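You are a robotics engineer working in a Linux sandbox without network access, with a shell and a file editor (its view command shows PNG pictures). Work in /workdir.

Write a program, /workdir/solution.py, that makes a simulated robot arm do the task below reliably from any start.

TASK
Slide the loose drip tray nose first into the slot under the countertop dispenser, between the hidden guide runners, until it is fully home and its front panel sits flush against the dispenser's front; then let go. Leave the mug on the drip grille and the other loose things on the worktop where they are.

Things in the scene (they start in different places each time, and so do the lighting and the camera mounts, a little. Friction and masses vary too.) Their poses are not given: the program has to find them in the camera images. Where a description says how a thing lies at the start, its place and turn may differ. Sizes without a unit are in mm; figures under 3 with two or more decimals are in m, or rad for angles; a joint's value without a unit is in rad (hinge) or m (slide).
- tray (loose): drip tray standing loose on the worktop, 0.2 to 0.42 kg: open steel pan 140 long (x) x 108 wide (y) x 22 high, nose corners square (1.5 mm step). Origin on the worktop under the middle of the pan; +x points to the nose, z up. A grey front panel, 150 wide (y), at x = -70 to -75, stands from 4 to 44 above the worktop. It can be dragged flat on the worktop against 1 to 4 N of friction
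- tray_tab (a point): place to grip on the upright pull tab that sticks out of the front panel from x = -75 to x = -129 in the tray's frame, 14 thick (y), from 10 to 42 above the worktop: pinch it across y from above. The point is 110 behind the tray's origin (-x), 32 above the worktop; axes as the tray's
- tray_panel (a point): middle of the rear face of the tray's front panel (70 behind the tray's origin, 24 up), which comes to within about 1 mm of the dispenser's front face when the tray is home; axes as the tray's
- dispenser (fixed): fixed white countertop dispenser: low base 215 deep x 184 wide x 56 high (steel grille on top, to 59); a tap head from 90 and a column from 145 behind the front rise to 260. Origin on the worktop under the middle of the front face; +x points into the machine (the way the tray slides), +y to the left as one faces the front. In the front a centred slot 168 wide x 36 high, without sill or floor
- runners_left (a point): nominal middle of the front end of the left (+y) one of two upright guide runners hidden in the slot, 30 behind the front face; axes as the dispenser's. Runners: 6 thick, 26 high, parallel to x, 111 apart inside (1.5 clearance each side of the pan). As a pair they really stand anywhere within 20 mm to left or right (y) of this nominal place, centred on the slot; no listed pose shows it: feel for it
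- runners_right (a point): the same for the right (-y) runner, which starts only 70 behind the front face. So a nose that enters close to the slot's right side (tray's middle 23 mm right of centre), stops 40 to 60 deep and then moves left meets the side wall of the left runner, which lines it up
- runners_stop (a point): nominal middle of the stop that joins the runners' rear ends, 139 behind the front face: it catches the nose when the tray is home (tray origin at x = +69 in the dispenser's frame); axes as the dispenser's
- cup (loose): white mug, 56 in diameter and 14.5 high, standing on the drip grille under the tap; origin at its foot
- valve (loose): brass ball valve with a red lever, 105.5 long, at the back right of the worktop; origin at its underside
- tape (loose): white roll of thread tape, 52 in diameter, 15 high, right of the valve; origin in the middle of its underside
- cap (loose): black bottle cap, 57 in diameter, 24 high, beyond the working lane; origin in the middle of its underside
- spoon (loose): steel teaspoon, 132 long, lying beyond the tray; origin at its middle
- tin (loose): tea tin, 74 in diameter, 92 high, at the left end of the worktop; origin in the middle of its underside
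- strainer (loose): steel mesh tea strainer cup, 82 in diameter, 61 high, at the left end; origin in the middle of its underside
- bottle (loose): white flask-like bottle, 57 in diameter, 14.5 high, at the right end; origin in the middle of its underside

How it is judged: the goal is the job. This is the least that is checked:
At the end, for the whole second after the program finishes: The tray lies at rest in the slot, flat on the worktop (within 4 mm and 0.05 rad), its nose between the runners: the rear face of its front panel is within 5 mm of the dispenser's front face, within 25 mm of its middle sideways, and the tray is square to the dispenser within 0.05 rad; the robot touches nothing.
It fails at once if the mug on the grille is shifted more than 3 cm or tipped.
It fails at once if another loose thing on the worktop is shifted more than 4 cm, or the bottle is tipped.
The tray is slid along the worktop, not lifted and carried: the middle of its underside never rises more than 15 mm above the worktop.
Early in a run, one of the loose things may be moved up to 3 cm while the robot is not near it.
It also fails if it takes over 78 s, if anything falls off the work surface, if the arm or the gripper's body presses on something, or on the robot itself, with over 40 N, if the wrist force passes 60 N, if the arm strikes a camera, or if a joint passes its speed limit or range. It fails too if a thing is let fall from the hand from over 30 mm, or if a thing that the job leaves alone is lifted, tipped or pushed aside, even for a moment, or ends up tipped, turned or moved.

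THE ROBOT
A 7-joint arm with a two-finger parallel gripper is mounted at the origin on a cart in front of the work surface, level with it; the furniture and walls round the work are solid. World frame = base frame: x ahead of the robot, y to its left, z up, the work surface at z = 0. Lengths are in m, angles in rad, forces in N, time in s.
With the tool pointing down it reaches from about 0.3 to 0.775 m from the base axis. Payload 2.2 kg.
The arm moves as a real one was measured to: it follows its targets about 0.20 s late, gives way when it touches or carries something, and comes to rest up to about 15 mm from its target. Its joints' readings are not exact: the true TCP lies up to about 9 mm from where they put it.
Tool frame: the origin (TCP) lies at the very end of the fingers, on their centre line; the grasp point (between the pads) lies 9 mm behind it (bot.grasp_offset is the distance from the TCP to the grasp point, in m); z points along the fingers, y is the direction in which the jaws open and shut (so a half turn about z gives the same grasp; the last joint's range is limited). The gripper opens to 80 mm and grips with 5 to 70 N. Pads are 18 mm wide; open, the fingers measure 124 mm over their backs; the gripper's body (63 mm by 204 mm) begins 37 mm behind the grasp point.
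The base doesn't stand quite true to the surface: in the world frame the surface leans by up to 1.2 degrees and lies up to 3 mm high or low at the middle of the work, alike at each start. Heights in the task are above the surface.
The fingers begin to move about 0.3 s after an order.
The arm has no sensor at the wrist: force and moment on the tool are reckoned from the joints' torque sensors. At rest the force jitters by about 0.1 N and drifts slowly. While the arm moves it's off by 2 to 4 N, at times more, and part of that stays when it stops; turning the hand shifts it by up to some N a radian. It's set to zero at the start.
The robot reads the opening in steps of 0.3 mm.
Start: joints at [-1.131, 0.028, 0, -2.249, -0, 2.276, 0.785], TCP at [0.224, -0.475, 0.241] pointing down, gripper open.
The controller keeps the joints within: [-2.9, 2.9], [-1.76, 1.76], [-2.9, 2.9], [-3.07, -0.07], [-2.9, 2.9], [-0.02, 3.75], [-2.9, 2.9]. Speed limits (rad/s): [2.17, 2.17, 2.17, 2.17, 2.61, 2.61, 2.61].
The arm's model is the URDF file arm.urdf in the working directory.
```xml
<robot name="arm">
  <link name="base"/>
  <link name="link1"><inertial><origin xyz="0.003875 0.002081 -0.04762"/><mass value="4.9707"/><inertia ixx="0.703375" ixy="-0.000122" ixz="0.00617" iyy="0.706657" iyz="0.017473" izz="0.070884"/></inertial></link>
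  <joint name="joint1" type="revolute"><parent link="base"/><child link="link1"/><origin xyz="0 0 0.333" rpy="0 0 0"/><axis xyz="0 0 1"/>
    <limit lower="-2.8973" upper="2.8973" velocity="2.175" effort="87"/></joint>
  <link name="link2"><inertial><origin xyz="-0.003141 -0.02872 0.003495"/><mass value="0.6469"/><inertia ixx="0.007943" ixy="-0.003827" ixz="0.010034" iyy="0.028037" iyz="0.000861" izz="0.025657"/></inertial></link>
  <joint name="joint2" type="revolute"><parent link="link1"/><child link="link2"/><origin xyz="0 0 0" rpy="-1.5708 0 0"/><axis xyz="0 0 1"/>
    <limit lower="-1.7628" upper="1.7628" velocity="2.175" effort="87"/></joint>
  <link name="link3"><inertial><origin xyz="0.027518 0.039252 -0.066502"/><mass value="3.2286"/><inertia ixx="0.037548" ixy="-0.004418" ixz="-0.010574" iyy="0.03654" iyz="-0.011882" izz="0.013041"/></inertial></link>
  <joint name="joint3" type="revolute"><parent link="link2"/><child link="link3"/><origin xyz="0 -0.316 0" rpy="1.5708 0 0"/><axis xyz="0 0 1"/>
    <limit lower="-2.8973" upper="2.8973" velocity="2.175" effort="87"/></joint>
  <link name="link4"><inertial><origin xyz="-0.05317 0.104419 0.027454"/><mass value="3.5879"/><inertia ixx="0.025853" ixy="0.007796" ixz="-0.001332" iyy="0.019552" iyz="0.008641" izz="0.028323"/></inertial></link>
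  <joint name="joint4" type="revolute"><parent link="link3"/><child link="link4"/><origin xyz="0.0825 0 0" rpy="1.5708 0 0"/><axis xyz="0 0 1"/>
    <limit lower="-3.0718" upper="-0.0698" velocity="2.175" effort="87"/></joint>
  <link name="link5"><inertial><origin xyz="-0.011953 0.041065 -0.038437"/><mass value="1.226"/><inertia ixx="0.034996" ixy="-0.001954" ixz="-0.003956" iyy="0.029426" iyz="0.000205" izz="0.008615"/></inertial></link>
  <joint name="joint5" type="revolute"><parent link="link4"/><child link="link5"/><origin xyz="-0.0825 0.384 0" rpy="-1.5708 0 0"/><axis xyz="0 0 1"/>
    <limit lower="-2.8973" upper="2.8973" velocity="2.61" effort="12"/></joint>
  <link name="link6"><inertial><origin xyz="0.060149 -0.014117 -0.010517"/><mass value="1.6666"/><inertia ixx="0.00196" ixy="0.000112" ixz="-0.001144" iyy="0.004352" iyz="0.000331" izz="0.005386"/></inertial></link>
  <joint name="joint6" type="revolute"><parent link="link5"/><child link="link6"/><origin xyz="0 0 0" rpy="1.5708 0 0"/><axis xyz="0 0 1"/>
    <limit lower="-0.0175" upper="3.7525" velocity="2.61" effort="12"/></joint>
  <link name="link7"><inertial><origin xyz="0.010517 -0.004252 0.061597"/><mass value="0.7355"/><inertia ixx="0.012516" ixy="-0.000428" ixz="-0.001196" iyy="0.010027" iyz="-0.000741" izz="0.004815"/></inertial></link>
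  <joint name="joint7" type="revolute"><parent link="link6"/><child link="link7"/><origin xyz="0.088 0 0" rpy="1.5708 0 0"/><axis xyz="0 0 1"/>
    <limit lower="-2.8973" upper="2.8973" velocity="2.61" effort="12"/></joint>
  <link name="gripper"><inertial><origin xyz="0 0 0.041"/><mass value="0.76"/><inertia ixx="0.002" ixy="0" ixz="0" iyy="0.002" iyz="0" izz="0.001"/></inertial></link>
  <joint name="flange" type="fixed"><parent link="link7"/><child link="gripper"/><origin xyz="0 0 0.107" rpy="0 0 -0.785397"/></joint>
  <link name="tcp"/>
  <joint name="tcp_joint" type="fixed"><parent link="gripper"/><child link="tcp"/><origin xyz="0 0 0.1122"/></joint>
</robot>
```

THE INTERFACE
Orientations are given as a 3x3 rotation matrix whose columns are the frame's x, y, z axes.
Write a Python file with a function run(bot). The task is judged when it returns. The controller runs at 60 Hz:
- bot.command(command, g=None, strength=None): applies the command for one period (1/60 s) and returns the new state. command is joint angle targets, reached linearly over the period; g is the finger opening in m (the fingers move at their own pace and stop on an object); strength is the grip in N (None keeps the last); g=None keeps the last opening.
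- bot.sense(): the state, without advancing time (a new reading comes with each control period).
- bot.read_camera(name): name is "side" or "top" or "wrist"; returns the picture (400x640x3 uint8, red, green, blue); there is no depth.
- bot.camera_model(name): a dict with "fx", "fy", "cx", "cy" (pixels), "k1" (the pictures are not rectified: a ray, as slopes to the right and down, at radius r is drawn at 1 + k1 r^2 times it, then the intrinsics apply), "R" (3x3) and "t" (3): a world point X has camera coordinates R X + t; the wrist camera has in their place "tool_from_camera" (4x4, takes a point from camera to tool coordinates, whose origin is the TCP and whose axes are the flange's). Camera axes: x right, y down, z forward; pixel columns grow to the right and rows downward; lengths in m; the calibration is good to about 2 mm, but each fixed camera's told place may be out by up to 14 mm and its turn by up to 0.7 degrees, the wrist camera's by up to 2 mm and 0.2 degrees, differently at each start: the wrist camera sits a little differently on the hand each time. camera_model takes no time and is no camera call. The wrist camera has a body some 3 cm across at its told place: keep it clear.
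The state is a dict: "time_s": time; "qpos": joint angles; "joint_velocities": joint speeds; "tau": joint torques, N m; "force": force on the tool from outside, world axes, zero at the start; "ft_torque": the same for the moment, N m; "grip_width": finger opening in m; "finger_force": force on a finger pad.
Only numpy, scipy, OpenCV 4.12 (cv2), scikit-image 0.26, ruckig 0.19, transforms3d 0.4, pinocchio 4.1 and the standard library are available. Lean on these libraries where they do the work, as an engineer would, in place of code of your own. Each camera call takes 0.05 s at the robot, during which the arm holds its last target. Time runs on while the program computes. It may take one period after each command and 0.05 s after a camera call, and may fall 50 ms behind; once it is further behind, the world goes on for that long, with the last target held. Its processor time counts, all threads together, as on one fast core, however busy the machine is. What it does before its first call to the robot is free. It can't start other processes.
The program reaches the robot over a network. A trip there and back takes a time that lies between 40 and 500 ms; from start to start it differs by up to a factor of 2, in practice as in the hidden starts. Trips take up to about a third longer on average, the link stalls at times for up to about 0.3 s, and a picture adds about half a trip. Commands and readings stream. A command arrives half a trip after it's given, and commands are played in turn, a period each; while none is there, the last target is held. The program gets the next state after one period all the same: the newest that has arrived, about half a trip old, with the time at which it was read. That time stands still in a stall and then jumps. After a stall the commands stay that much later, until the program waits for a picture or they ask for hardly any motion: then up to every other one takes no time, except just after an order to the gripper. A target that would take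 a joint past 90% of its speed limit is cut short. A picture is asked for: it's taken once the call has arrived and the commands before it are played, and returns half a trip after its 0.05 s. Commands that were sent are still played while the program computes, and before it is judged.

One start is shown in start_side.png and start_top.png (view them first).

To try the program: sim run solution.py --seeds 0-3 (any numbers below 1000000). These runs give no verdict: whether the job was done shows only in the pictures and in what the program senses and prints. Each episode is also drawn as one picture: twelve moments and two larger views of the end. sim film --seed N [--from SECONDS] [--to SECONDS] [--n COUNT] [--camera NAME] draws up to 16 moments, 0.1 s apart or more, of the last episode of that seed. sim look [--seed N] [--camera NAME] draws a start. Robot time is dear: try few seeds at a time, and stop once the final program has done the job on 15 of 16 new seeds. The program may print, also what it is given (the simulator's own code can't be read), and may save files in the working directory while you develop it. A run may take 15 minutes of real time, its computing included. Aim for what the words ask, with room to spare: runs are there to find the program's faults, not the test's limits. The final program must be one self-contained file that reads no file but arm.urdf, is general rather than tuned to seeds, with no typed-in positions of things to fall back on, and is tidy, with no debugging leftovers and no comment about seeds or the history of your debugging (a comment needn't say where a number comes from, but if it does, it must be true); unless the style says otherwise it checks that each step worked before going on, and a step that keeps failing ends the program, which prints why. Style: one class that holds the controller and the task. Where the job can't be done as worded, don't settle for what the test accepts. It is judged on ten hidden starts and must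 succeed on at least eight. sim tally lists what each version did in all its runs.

```bash
cd /workdir && ls -la && sim --help; nproc; python3 --version
```

View /workdir/start_side.png

View /workdir/start_top.png

```text
total 808
drwxr-xr-x  3 agent agent   4096 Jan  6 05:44 .
drwxr-xr-x 23 root  root    4096 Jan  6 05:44 ..
-rw-r--r--  1 agent agent   3571 Jan  1  1970 arm.urdf
drwxr-xr-x  2 agent agent   4096 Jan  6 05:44 pics
-rw-r--r--  1 agent agent 356365 Jan  1  1970 start_side.png
-rw-r--r--  1 agent agent 447341 Jan  1  1970 start_top.png
usage: sim [-h] {run,look,film,tally} ...

positional arguments:
  {run,look,film,tally}

options:
  -h, --help            show this help message and exit
4
Python 3.13.15
```

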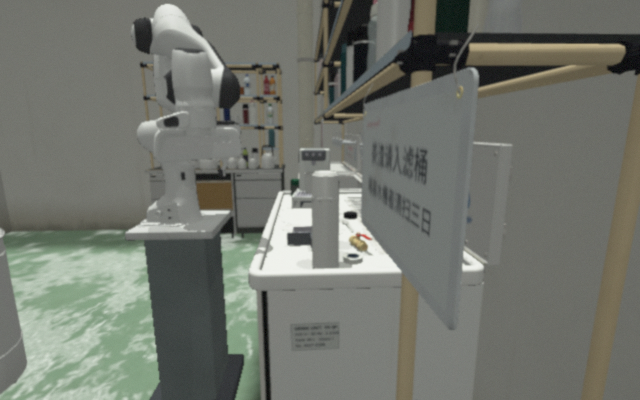

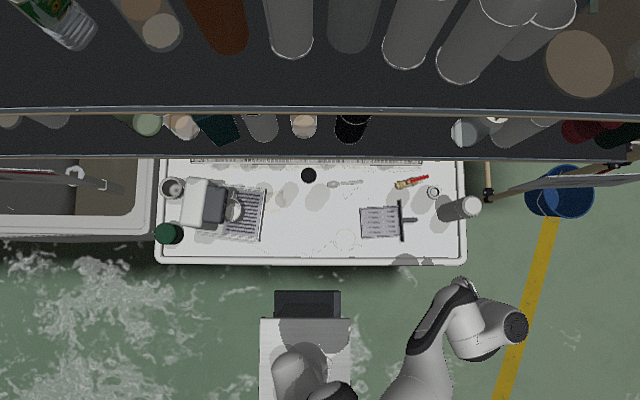

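```bash
cd /workdir && for c in run look film tally; do sim $c --help; done; ls pics; cat > probe.py <<'E'
import numpy as np, cv2, pickle
def run(bot):
    s=bot.sense(); print(s)
    for n in ['side','top','wrist']:
        print(n, bot.camera_model(n))
        cv2.imwrite(f'p_{n}.png', bot.read_camera(n)[:,:,::-1])
    print([a for a in dir(bot) if not a.startswith('_')], bot.grasp_offset)
E
sim run probe.py --seeds 0
```

```text
usage: sim run [-h] [--seeds SEEDS] [--film] program

positional arguments:
  program

options:
  -h, --help     show this help message and exit
  --seeds SEEDS
  --film
usage: sim look [-h] [--seed SEED] [--camera CAMERA]

options:
  -h, --help       show this help message and exit
  --seed SEED
  --camera CAMERA
usage: sim film [-h] [--seed SEED] [--from START] [--to STOP] [--n N]
                [--camera CAMERA]

options:
  -h, --help       show this help message and exit
  --seed SEED
  --from START
  --to STOP
  --n N
  --camera CAMERA
usage: sim tally [-h] [program]

positional arguments:
  program

options:
  -h, --help  show this help message and exit
seed 0: ran (2.58 s)
  peaks (forces smoothed over 0.04 s; joint_speed as a share of its limit): {'wrist_N': 0.1, 'joint_speed': 0.0}
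  printed:
    {'time_s': 0.0, 'qpos': array([-1.13110780e+00,  3.02942011e-02,  1.15104570e-04, -2.24861402e+00,
            1.36797322e-08,  2.27630591e+00,  7.85414772e-01]), 'joint_velocities': array([-0.00130689, -0.00041131, -0.00118481, -0.0004942 ,  0.00019961,
            0.00191128,  0.00048037]), 'tau': array([-8.79293605e-02, -2.98138015e+01, -2.66490985e-02,  2.09638495e+01,
            4.67872861e-01,  2.31010033e+00,  4.26423214e-02]), 'force': array([0., 0., 0.]), 'ft_torque': array([-0.00310511, -0.0020085 , -0.00467058]), 'finger_force': 0.0, 'grip_width': 0.080605}
    side {'fx': 338.14965909953315, 'fy': 338.14965909953315, 'cx': 319.9146252971911, 'cy': 200.16260153339195, 'k1': 0.004931312478369115, 'R': array([[ 0.99764233, -0.06531067, -0.02107859],
           [-0.03317428, -0.19006909, -0.98121007],
           [ 0.0600771 ,  0.97959597, -0.19178761]]), 't': array([-0.54059837,  0.08172408,  1.31222085])}
    top {'fx': 387.0434552712967, 'fy': 387.0434552712967, 'cx': 315.42853966396024, 'cy': 197.13224402464687, 'k1': -0.07406664808175907, 'R': array([[-0.00306129, -0.99995567,  0.00890442],
           [-0.99332749,  0.00201418, -0.11531022],
           [ 0.11528717, -0.009198  , -0.99328962]]), 't': array([0.00391476, 0.56795731, 1.31831749])}
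    wrist {'fx': 416.0446243625268, 'fy': 416.0446243625268, 'cx': 321.27222745046447, 'cy': 198.8779421950992, 'k1': -0.06405813489521005, 'tool_from_camera': array([[ 3.16890523e-04, -9.28398966e-01, -3.71584795e-01,
             8.15190295e-02],
           [ 9.99999948e-01,  2.69474028e-04,  1.79531292e-04,
             1.53342350e-02],
           [-6.65442145e-05, -3.71584832e-01,  9.28399003e-01,
            -9.24507252e-02],
           [ 0.00000000e+00,  0.00000000e+00,  0.00000000e+00,
             1.00000000e+00]])}
    ['Unreachable', 'camera_model', 'command', 'grasp_offset', 'read_camera', 'sense'] 0.0088
1 run
```

```bash
cd /workdir && ls -la . pics; for s in 1 2 3 4 5 6 7 8; do sim look --seed $s --camera top; done; ls pics
```

View /workdir/p_wrist.png

```text
.:
total 1956
drwxr-xr-x  3 agent agent   4096 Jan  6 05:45 .
drwxr-xr-x 23 root  root    4096 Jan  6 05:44 ..
-rw-r--r--  1 agent agent   3571 Jan  1  1970 arm.urdf
-rw-r--r--  1 agent agent 379541 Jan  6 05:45 p_side.png
-rw-r--r--  1 agent agent 455266 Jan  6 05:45 p_top.png
-rw-r--r--  1 agent agent 330269 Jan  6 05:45 p_wrist.png
drwxr-xr-x  2 agent agent   4096 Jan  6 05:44 pics
-rw-r--r--  1 agent agent    289 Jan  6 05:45 probe.py
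-rw-r--r--  1 agent agent 356365 Jan  1  1970 start_side.png
-rw-r--r--  1 agent agent 447341 Jan  1  1970 start_top.png

pics:
total 8
drwxr-xr-x 2 agent agent 4096 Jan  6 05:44 .
drwxr-xr-x 3 agent agent 4096 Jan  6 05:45 ..
picture: /workdir/pics/look_1.png
picture: /workdir/pics/look_2.png
picture: /workdir/pics/look_3.png
picture: /workdir/pics/look_4.png
picture: /workdir/pics/look_5.png
picture: /workdir/pics/look_6.png
picture: /workdir/pics/look_7.png
picture: /workdir/pics/look_8.png
look_1.png
look_2.png
look_3.png
look_4.png
look_5.png
look_6.png
look_7.png
look_8.png
```

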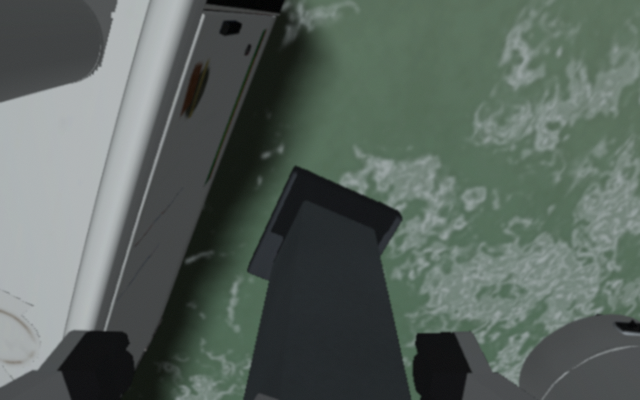

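```bash
cd /workdir && python3 -c "
import cv2,numpy as np
ims=[cv2.imread(f'pics/look_{i}.png') for i in range(1,9)]
print(ims[0].shape)
c=[cv2.resize(i[130:290,130:510],None,fx=2.4,fy=2.4,interpolation=cv2.INTER_CUBIC) for i in ims]
cv2.imwrite('m.png',np.vstack([np.hstack(c[i:i+2]) for i in range(0,8,2)]))
i=cv2.imread('p_side.png');cv2.imwrite('m2.png',cv2.resize(i[100:300,220:520],None,fx=4,fy=4,interpolation=cv2.INTER_CUBIC))
"
```

View /workdir/m.png

View /workdir/m2.png

```text
(400, 640, 3)
```

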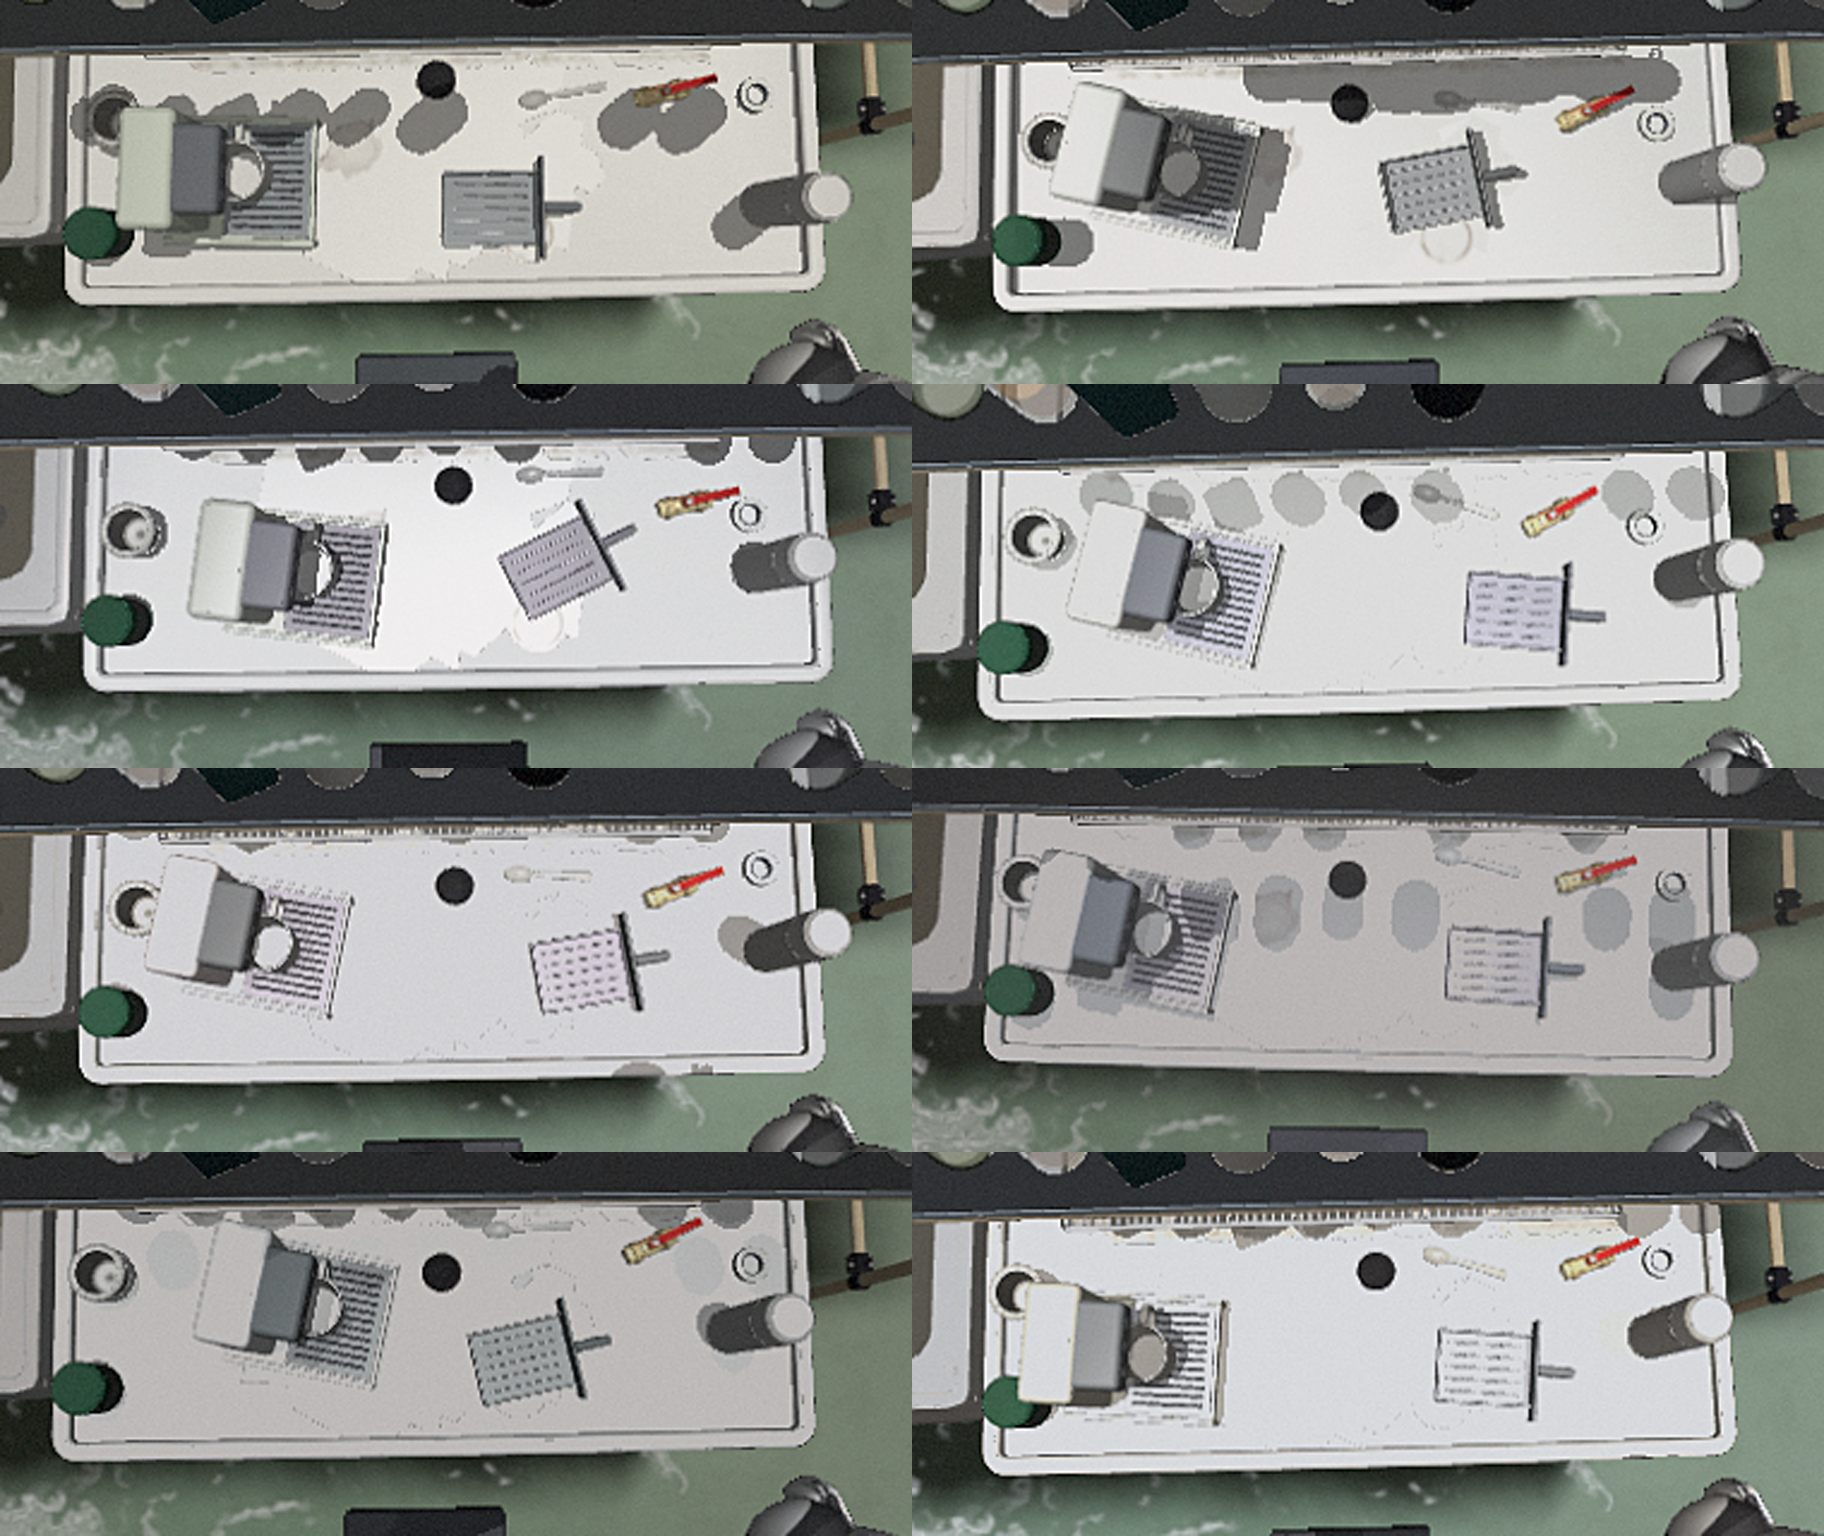

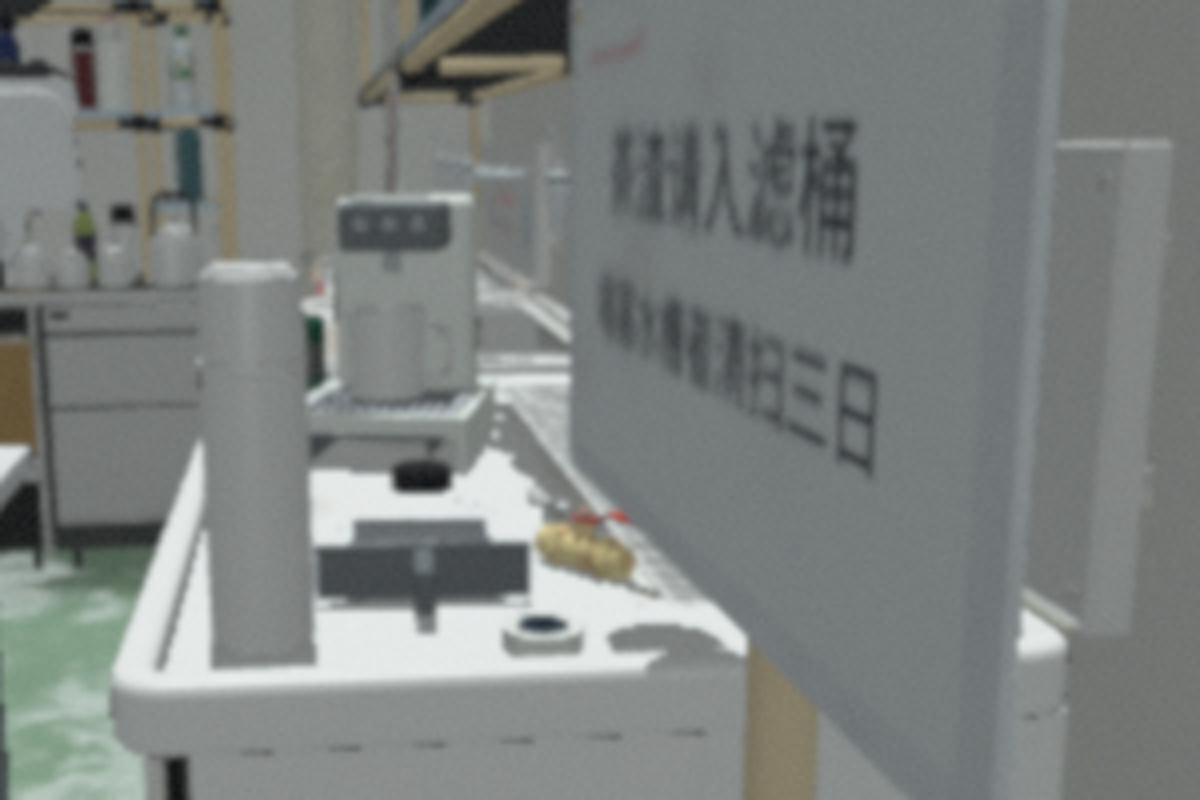

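```bash
cd /workdir && mkdir -p d && cat > collect.py <<'E'
import numpy as np, cv2, pickle, pinocchio as pin, time
from scipy.spatial.transform import Rotation as Rot
M=pin.buildModelFromUrdf('arm.urdf'); D=M.createData(); F=M.getFrameId('tcp')
def fk(q):
    pin.framesForwardKinematics(M,D,q); return D.oMf[F].homogeneous.copy()
def ik(T,q):
    q=q.copy()
    for _ in range(60):
        C=fk(q); e=np.r_[T[:3,3]-C[:3,3],pin.log3(T[:3,:3]@C[:3,:3].T)]
        J=pin.computeFrameJacobian(M,D,q,F,pin.LOCAL_WORLD_ALIGNED)
        A=np.vstack([J,np.eye(7)[2]]); dq=np.linalg.solve(A,np.r_[e,-q[2]])
        q+=dq*min(1,0.3/max(1e-9,abs(dq).max()))
        if abs(dq).max()<1e-6:break
    return q
def pose(p,yaw,tilt):
    T=np.eye(4);T[:3,3]=p
    T[:3,:3]=Rot.from_euler('ZYX',[yaw,-tilt,np.pi]).as_matrix();return T
def run(bot):
    s=bot.sense(); q=s['qpos'].copy(); log=[]; shots=[]
    out={n:bot.camera_model(n) for n in ['top','side','wrist']}
    out['top_img']=bot.read_camera('top'); out['side_img']=bot.read_camera('side')
    def go(T,d,wait=0.9):
        nonlocal q,s
        q1=ik(T,q); n=int(d*60)
        for i in range(n+int(wait*60)):
            u=min(1,(i+1)/n); u=u**3*(10-15*u+6*u*u); c=q+(q1-q)*u
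            s=bot.command(c); log.append((c,s))
        q=q1
    def shot():
        im=bot.read_camera('wrist'); s=bot.command(q); shots.append((im,s['qpos'].copy(),q.copy()))
        print(round(s['time_s'],2),(fk(s['qpos'])-fk(q))[:3,3].round(4),(s['qpos']-q).round(4),s['force'].round(1))
    h=np.pi/2
    go(pose([0.36,-0.25,0.28],0.6,0),1.8,0)
    go(pose([0.46,-0.25,0.22],h,0.2),1.4);shot()
    go(pose([0.46,-0.27,0.13],h,0.0),1.2);shot()
    go(pose([0.46,-0.02,0.17],h,0.75),1.8);shot()
    go(pose([0.46,0.06,0.17],h,0.45),1.2);shot()
    go(pose([0.46,0.0,0.11],h,1.0),1.4);shot()
    out['shots']=shots;out['log']=log
    pickle.dump(out,open('d/c_%d.pkl'%int(out['top']['fx']*1000),'wb'))
    print(int(out['top']['fx']*1000))
E
sim run collect.py --seeds 1-3
```

```text
seed 1: ran (18.72 s)
  peaks (forces smoothed over 0.04 s; joint_speed as a share of its limit): {'wrist_N': 0.87, 'joint_speed': 0.51}
  printed:
    5.61 [-0.0033 -0.0013 -0.0043] [-0.0085 -0.0056  0.0103 -0.0212 -0.0215  0.0291  0.0232] [-2.8  6.3  1.9]
    8.31 [ 0.0003  0.0006 -0.0014] [-0.0121  0.0069  0.0103  0.0096  0.0229 -0.0152 -0.0275] [-3.6  6.   1.6]
    11.56 [ 0.0043 -0.0039 -0.0083] [-0.0061  0.0273  0.0103  0.019  -0.0222  0.0177  0.0199] [-0.4  3.9  0.9]
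    14.19 [ 0.0039  0.0017 -0.0054] [-0.0101  0.0284  0.0074  0.0197  0.0212 -0.0102 -0.0282] [-1.1  5.6  2.1]
    17.1 [-0.0045 -0.0023 -0.0036] [ 0.0051 -0.0085 -0.0014 -0.013  -0.0188  0.0249  0.0175] [-4.1  2.4  2.2]
    387043
seed 2: ran (17.73 s)
  peaks (forces smoothed over 0.04 s; joint_speed as a share of its limit): {'wrist_N': 0.86, 'joint_speed': 0.5}
  printed:
    5.22 [-0.0033 -0.0013 -0.0043] [-0.0082 -0.0057  0.0099 -0.0213 -0.0215  0.0291  0.0231] [0.3 1.9 2.2]
    7.77 [ 0.0002  0.0006 -0.0018] [-0.0117  0.0077  0.0099  0.0094  0.0229 -0.0143 -0.0275] [-1.   1.   0.5]
    10.89 [ 0.0043 -0.004  -0.0083] [-0.0058  0.0274  0.0099  0.0191 -0.0222  0.0176  0.0198] [-1.6 -1.7 -2.1]
    13.44 [ 0.0039  0.0017 -0.0055] [-0.0102  0.0285  0.0074  0.0198  0.0212 -0.0102 -0.0284] [-1.5 -1.1  0.4]
    16.19 [-0.0045 -0.0025 -0.0037] [ 0.0046 -0.0081 -0.0014 -0.0128 -0.0188  0.0246  0.0172] [-2.5  1.2  1.9]
    387043
seed 3: ran (18.97 s)
  peaks (forces smoothed over 0.04 s; joint_speed as a share of its limit): {'wrist_N': 0.97, 'joint_speed': 0.51}
  printed:
    5.67 [-0.0033 -0.0014 -0.0043] [-0.0078 -0.0056  0.0094 -0.0212 -0.0215  0.0291  0.023 ] [-3.3 -0.3 -2.2]
    8.42 [ 0.0002  0.0006 -0.0018] [-0.0113  0.0078  0.0094  0.0095  0.0229 -0.0144 -0.0275] [-2.4 -2.6 -1.9]
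    11.72 [ 0.0043 -0.0042 -0.0083] [-0.006   0.0274  0.0094  0.0191 -0.0222  0.0172  0.0195] [-1.4 -3.  -3.1]
    14.44 [ 0.0039  0.0018 -0.0054] [-0.0096  0.0284  0.0071  0.0197  0.0213 -0.0101 -0.0284] [-0.7 -0.8 -3.2]
    17.33 [-0.0045 -0.0024 -0.0037] [ 0.0049 -0.0083 -0.0014 -0.0129 -0.0188  0.0248  0.0173] [-3.9 -1.7 -2.4]
    387043
seed 1 drawn, picture: /workdir/pics/film_4_1.png
seed 2 drawn, picture: /workdir/pics/film_4_2.png
seed 3 drawn, picture: /workdir/pics/film_4_3.png
3 run
```

```bash
cd /workdir && mv d/c_387043.pkl d/c3.pkl && python3 -c "
import pickle,cv2,numpy as np
o=pickle.load(open('d/c3.pkl','rb'))
ims=[s[0][:,:,::-1] for s in o['shots']]+[o['top_img'][:,:,::-1]]
ims=[cv2.resize(i,None,fx=1.4,fy=1.4,interpolation=cv2.INTER_CUBIC) for i in ims]
cv2.imwrite('m.png',np.vstack([np.hstack(ims[i:i+2]) for i in range(0,6,2)]))
"; python3 -c "import matplotlib; print(matplotlib.__version__)"
```

View /workdir/m.png

View /workdir/pics/film_4_3.png

```text
Traceback (most recent call last):
  File "<string>", line 1, in <module>
    import matplotlib; print(matplotlib.__version__)
    ^^^^^^^^^^^^^^^^^
ModuleNotFoundError: No module named 'matplotlib'
```

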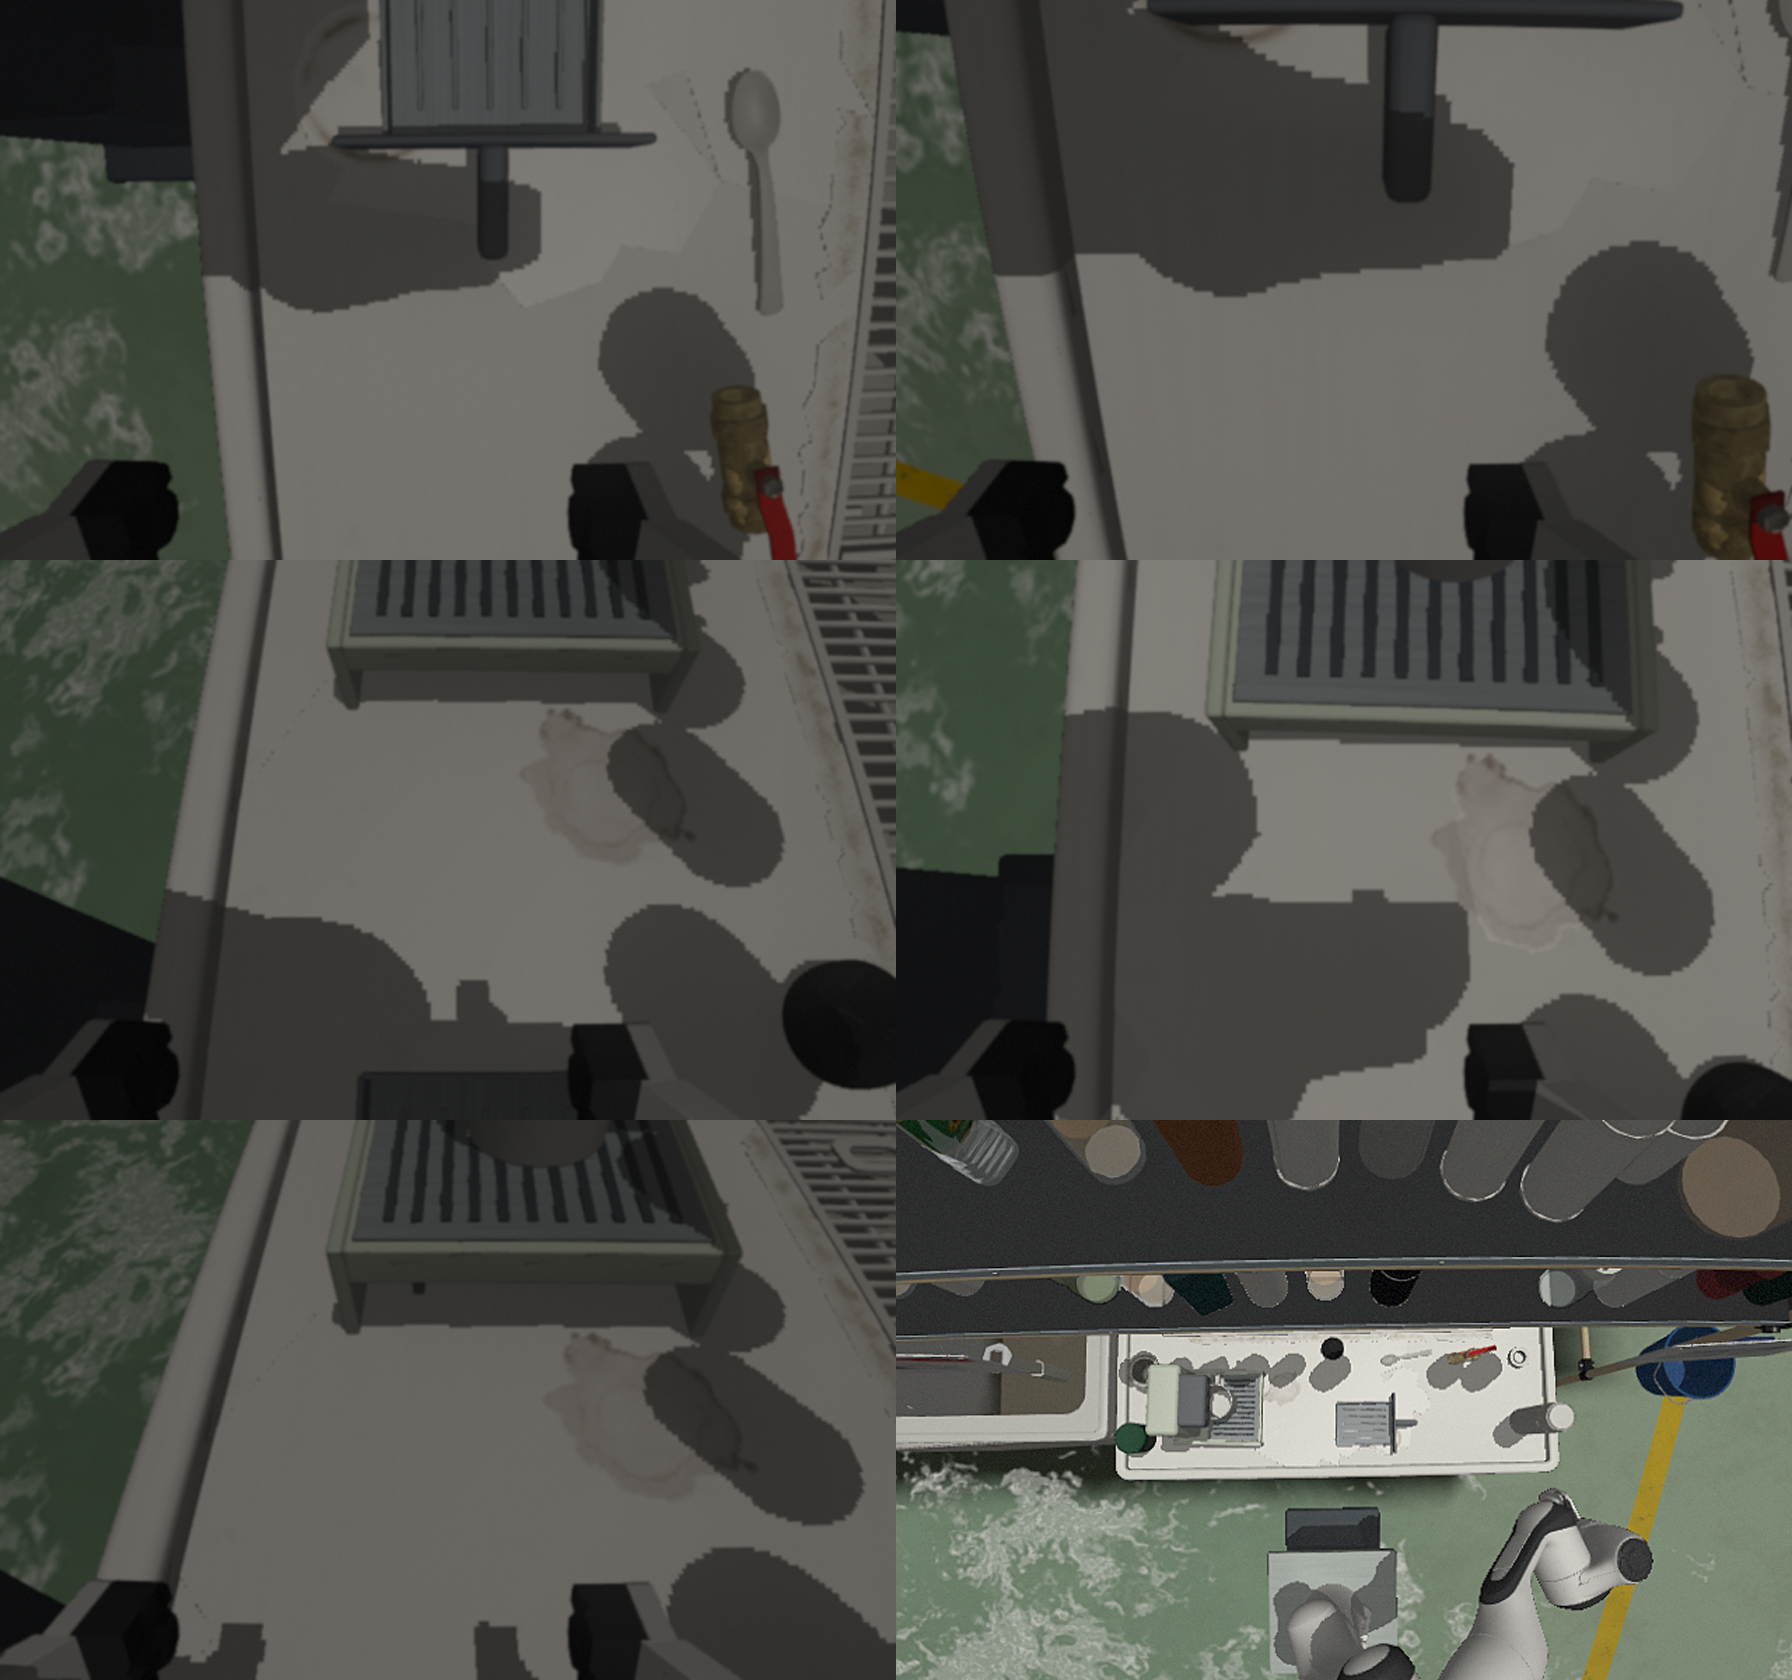

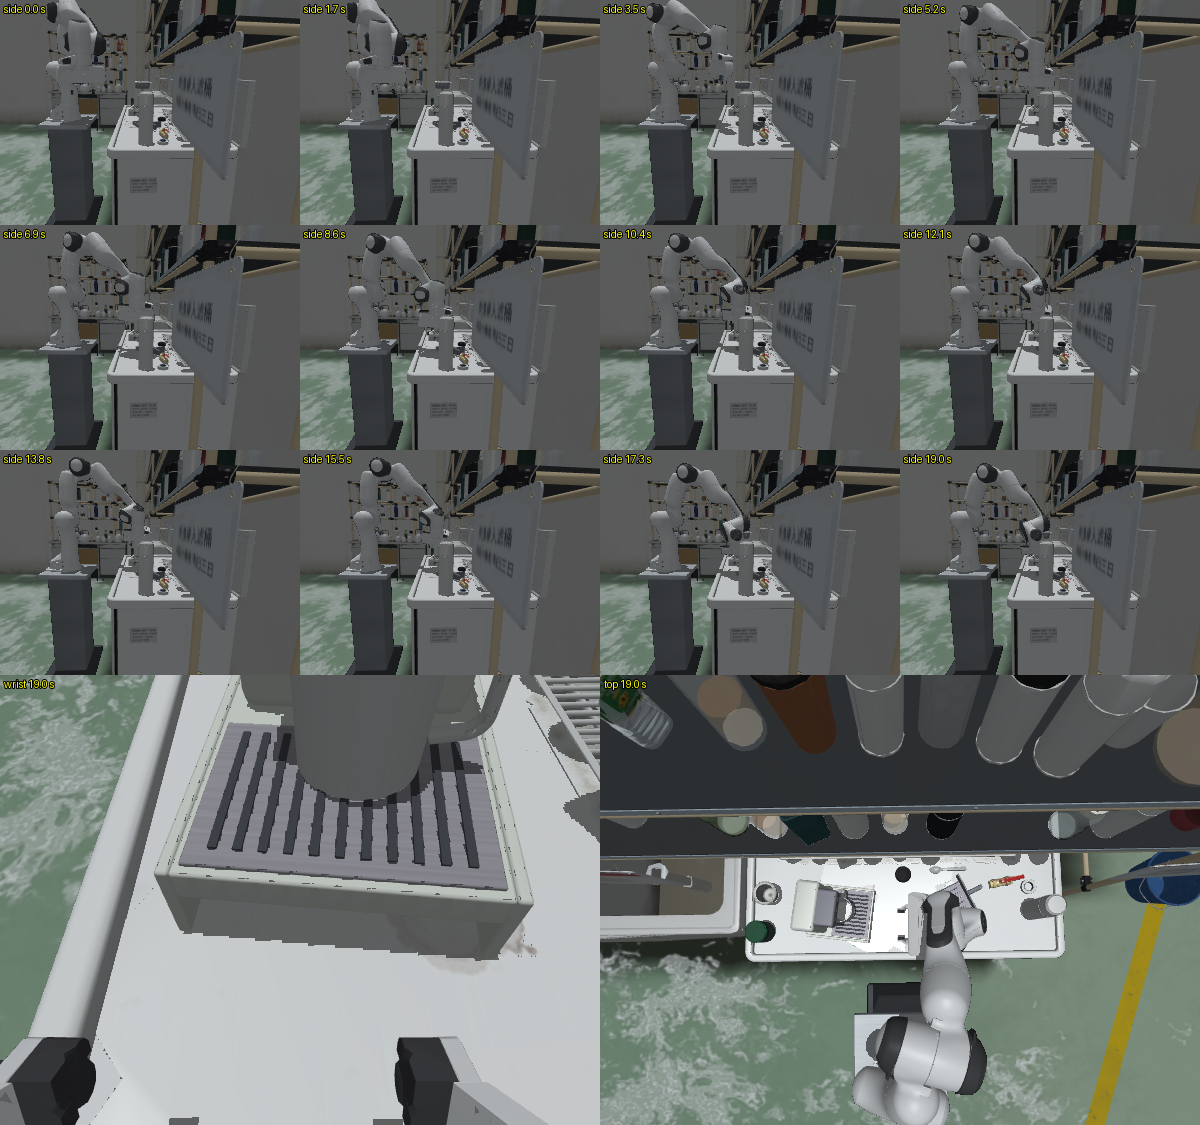

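```bash
cd /workdir && mv d/c3.pkl d/c1.pkl && cat > u.py <<'E'
import pickle,cv2,numpy as np
from collect import fk,ik,pose,M,D,F,pin
np.set_printoptions(precision=4,suppress=True,linewidth=170)
def proj(cam,Tcw,X):
    c=X@Tcw[:3,:3].T+Tcw[:3,3]; s=c[...,:2]/c[...,2:]; s=s*(1+cam['k1']*(s**2).sum(-1,keepdims=True))
    return s*[cam['fx'],cam['fy']]+[cam['cx'],cam['cy']]
def plot(series,path,W=1600,H=220):
    out=[]
    for name,t,ys in series:
        im=np.full((H,W,3),255,np.uint8); ys=np.atleast_2d(np.asarray(ys).T) ; lo,hi=np.nanmin(ys),np.nanmax(ys)+1e-9
        X=lambda t_:(t_-t[0])/(t[-1]-t[0])*(W-70)+60
        for k in range(int(t[0])+1,int(t[-1])+1):
            cv2.line(im,(int(X(k)),0),(int(X(k)),H),(230,230,230)); cv2.putText(im,str(k),(int(X(k)),H-2),0,.35,(0,0,0))
        for v in np.r_[np.linspace(lo,hi,5),0]:
            y=int(H-10-(v-lo)/(hi-lo)*(H-20)); cv2.line(im,(60,y),(W,y),(220,220,220) if v else (150,150,150)); cv2.putText(im,'%.3g'%v,(0,y+4),0,.4,(0,0,0))
        for y,c in zip(ys,[(0,0,255),(0,160,0),(255,0,0),(0,160,200),(200,0,200),(200,160,0),(0,0,0)]):
            cv2.polylines(im,[np.c_[X(np.asarray(t)),H-10-(y-lo)/(hi-lo)*(H-20)].astype(np.int32)],False,c,1,cv2.LINE_AA)
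        cv2.putText(im,name,(70,14),0,.5,(0,0,0)); out.append(im)
    cv2.imwrite(path,np.vstack(out))
E
python3 -c "
from u import *
o=pickle.load(open('d/c1.pkl','rb'));cam=o['wrist'];print(o['top'],cam)
out=[]
for k,z,yc in [(2,.059,.2),(3,.059,.2),(4,.059,.2),(0,.044,-.17)]:
    im,q,_=o['shots'][k];T=np.linalg.inv(fk(q)@cam['tool_from_camera'])
    u,v=np.meshgrid(np.arange(880),np.arange(640));X=np.stack([.47+(u-440)/4000,yc-(v-320)/4000,0*u+z],-1)
    p=proj(cam,T,X).astype(np.float32);out.append(cv2.convertScaleAbs(cv2.remap(im,p[...,0],p[...,1],cv2.INTER_CUBIC)[:,:,::-1],alpha=1.8))
cv2.imwrite('m.png',np.vstack([np.hstack(out[:2]),np.hstack(out[2:])]))
L=o['log'];c=np.array([l[0] for l in L]);t=np.array([l[1]['time_s'] for l in L]);q=np.array([l[1]['qpos'] for l in L])
tau=np.array([l[1]['tau']-pin.computeGeneralizedGravity(M,D,l[1]['qpos']) for l in L])
n=np.arange(len(t))/60
plot([('t-n',n,t-n),('c-q',n,c-q),('v',n,[l[1]['joint_velocities'] for l in L]),('tau',n,tau),('F',n,[l[1]['force'] for l in L]),('M',n,[l[1]['ft_torque'] for l in L])],'m2.png')
"; (for s in $(seq 9 60); do sim look --seed $s --camera top; done) >/dev/null; sim tally
```

View /workdir/m.png

View /workdir/m2.png

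```text
{'fx': 387.0434552712967, 'fy': 387.0434552712967, 'cx': 315.42853966396024, 'cy': 197.13224402464687, 'k1': -0.07406664808175907, 'R': array([[-0.019 , -0.9998,  0.0073],
       [-0.9956,  0.0182, -0.0917],
       [ 0.0915, -0.009 , -0.9958]]), 't': array([0.0048, 0.5253, 1.3216])} {'fx': 416.0446243625268, 'fy': 416.0446243625268, 'cx': 321.27222745046447, 'cy': 198.8779421950992, 'k1': -0.06405813489521005, 'tool_from_camera': array([[ 0.0003, -0.9284, -0.3716,  0.0815],
       [ 1.    ,  0.0003,  0.0002,  0.0153],
       [-0.0001, -0.3716,  0.9284, -0.0924],
       [ 0.    ,  0.    ,  0.    ,  1.    ]])}
version 1, probe.py: 1 runs, on seeds 0; peak wrist force 0 N, highest fall 0 mm, largest shift of a thing to be left alone 0 mm
version 2, collect.py: 3 runs, on seeds 1-3; peak wrist force 1 N, highest fall 0 mm, largest shift of a thing to be left alone 0 mm
The program as it stands hasn't run.
```

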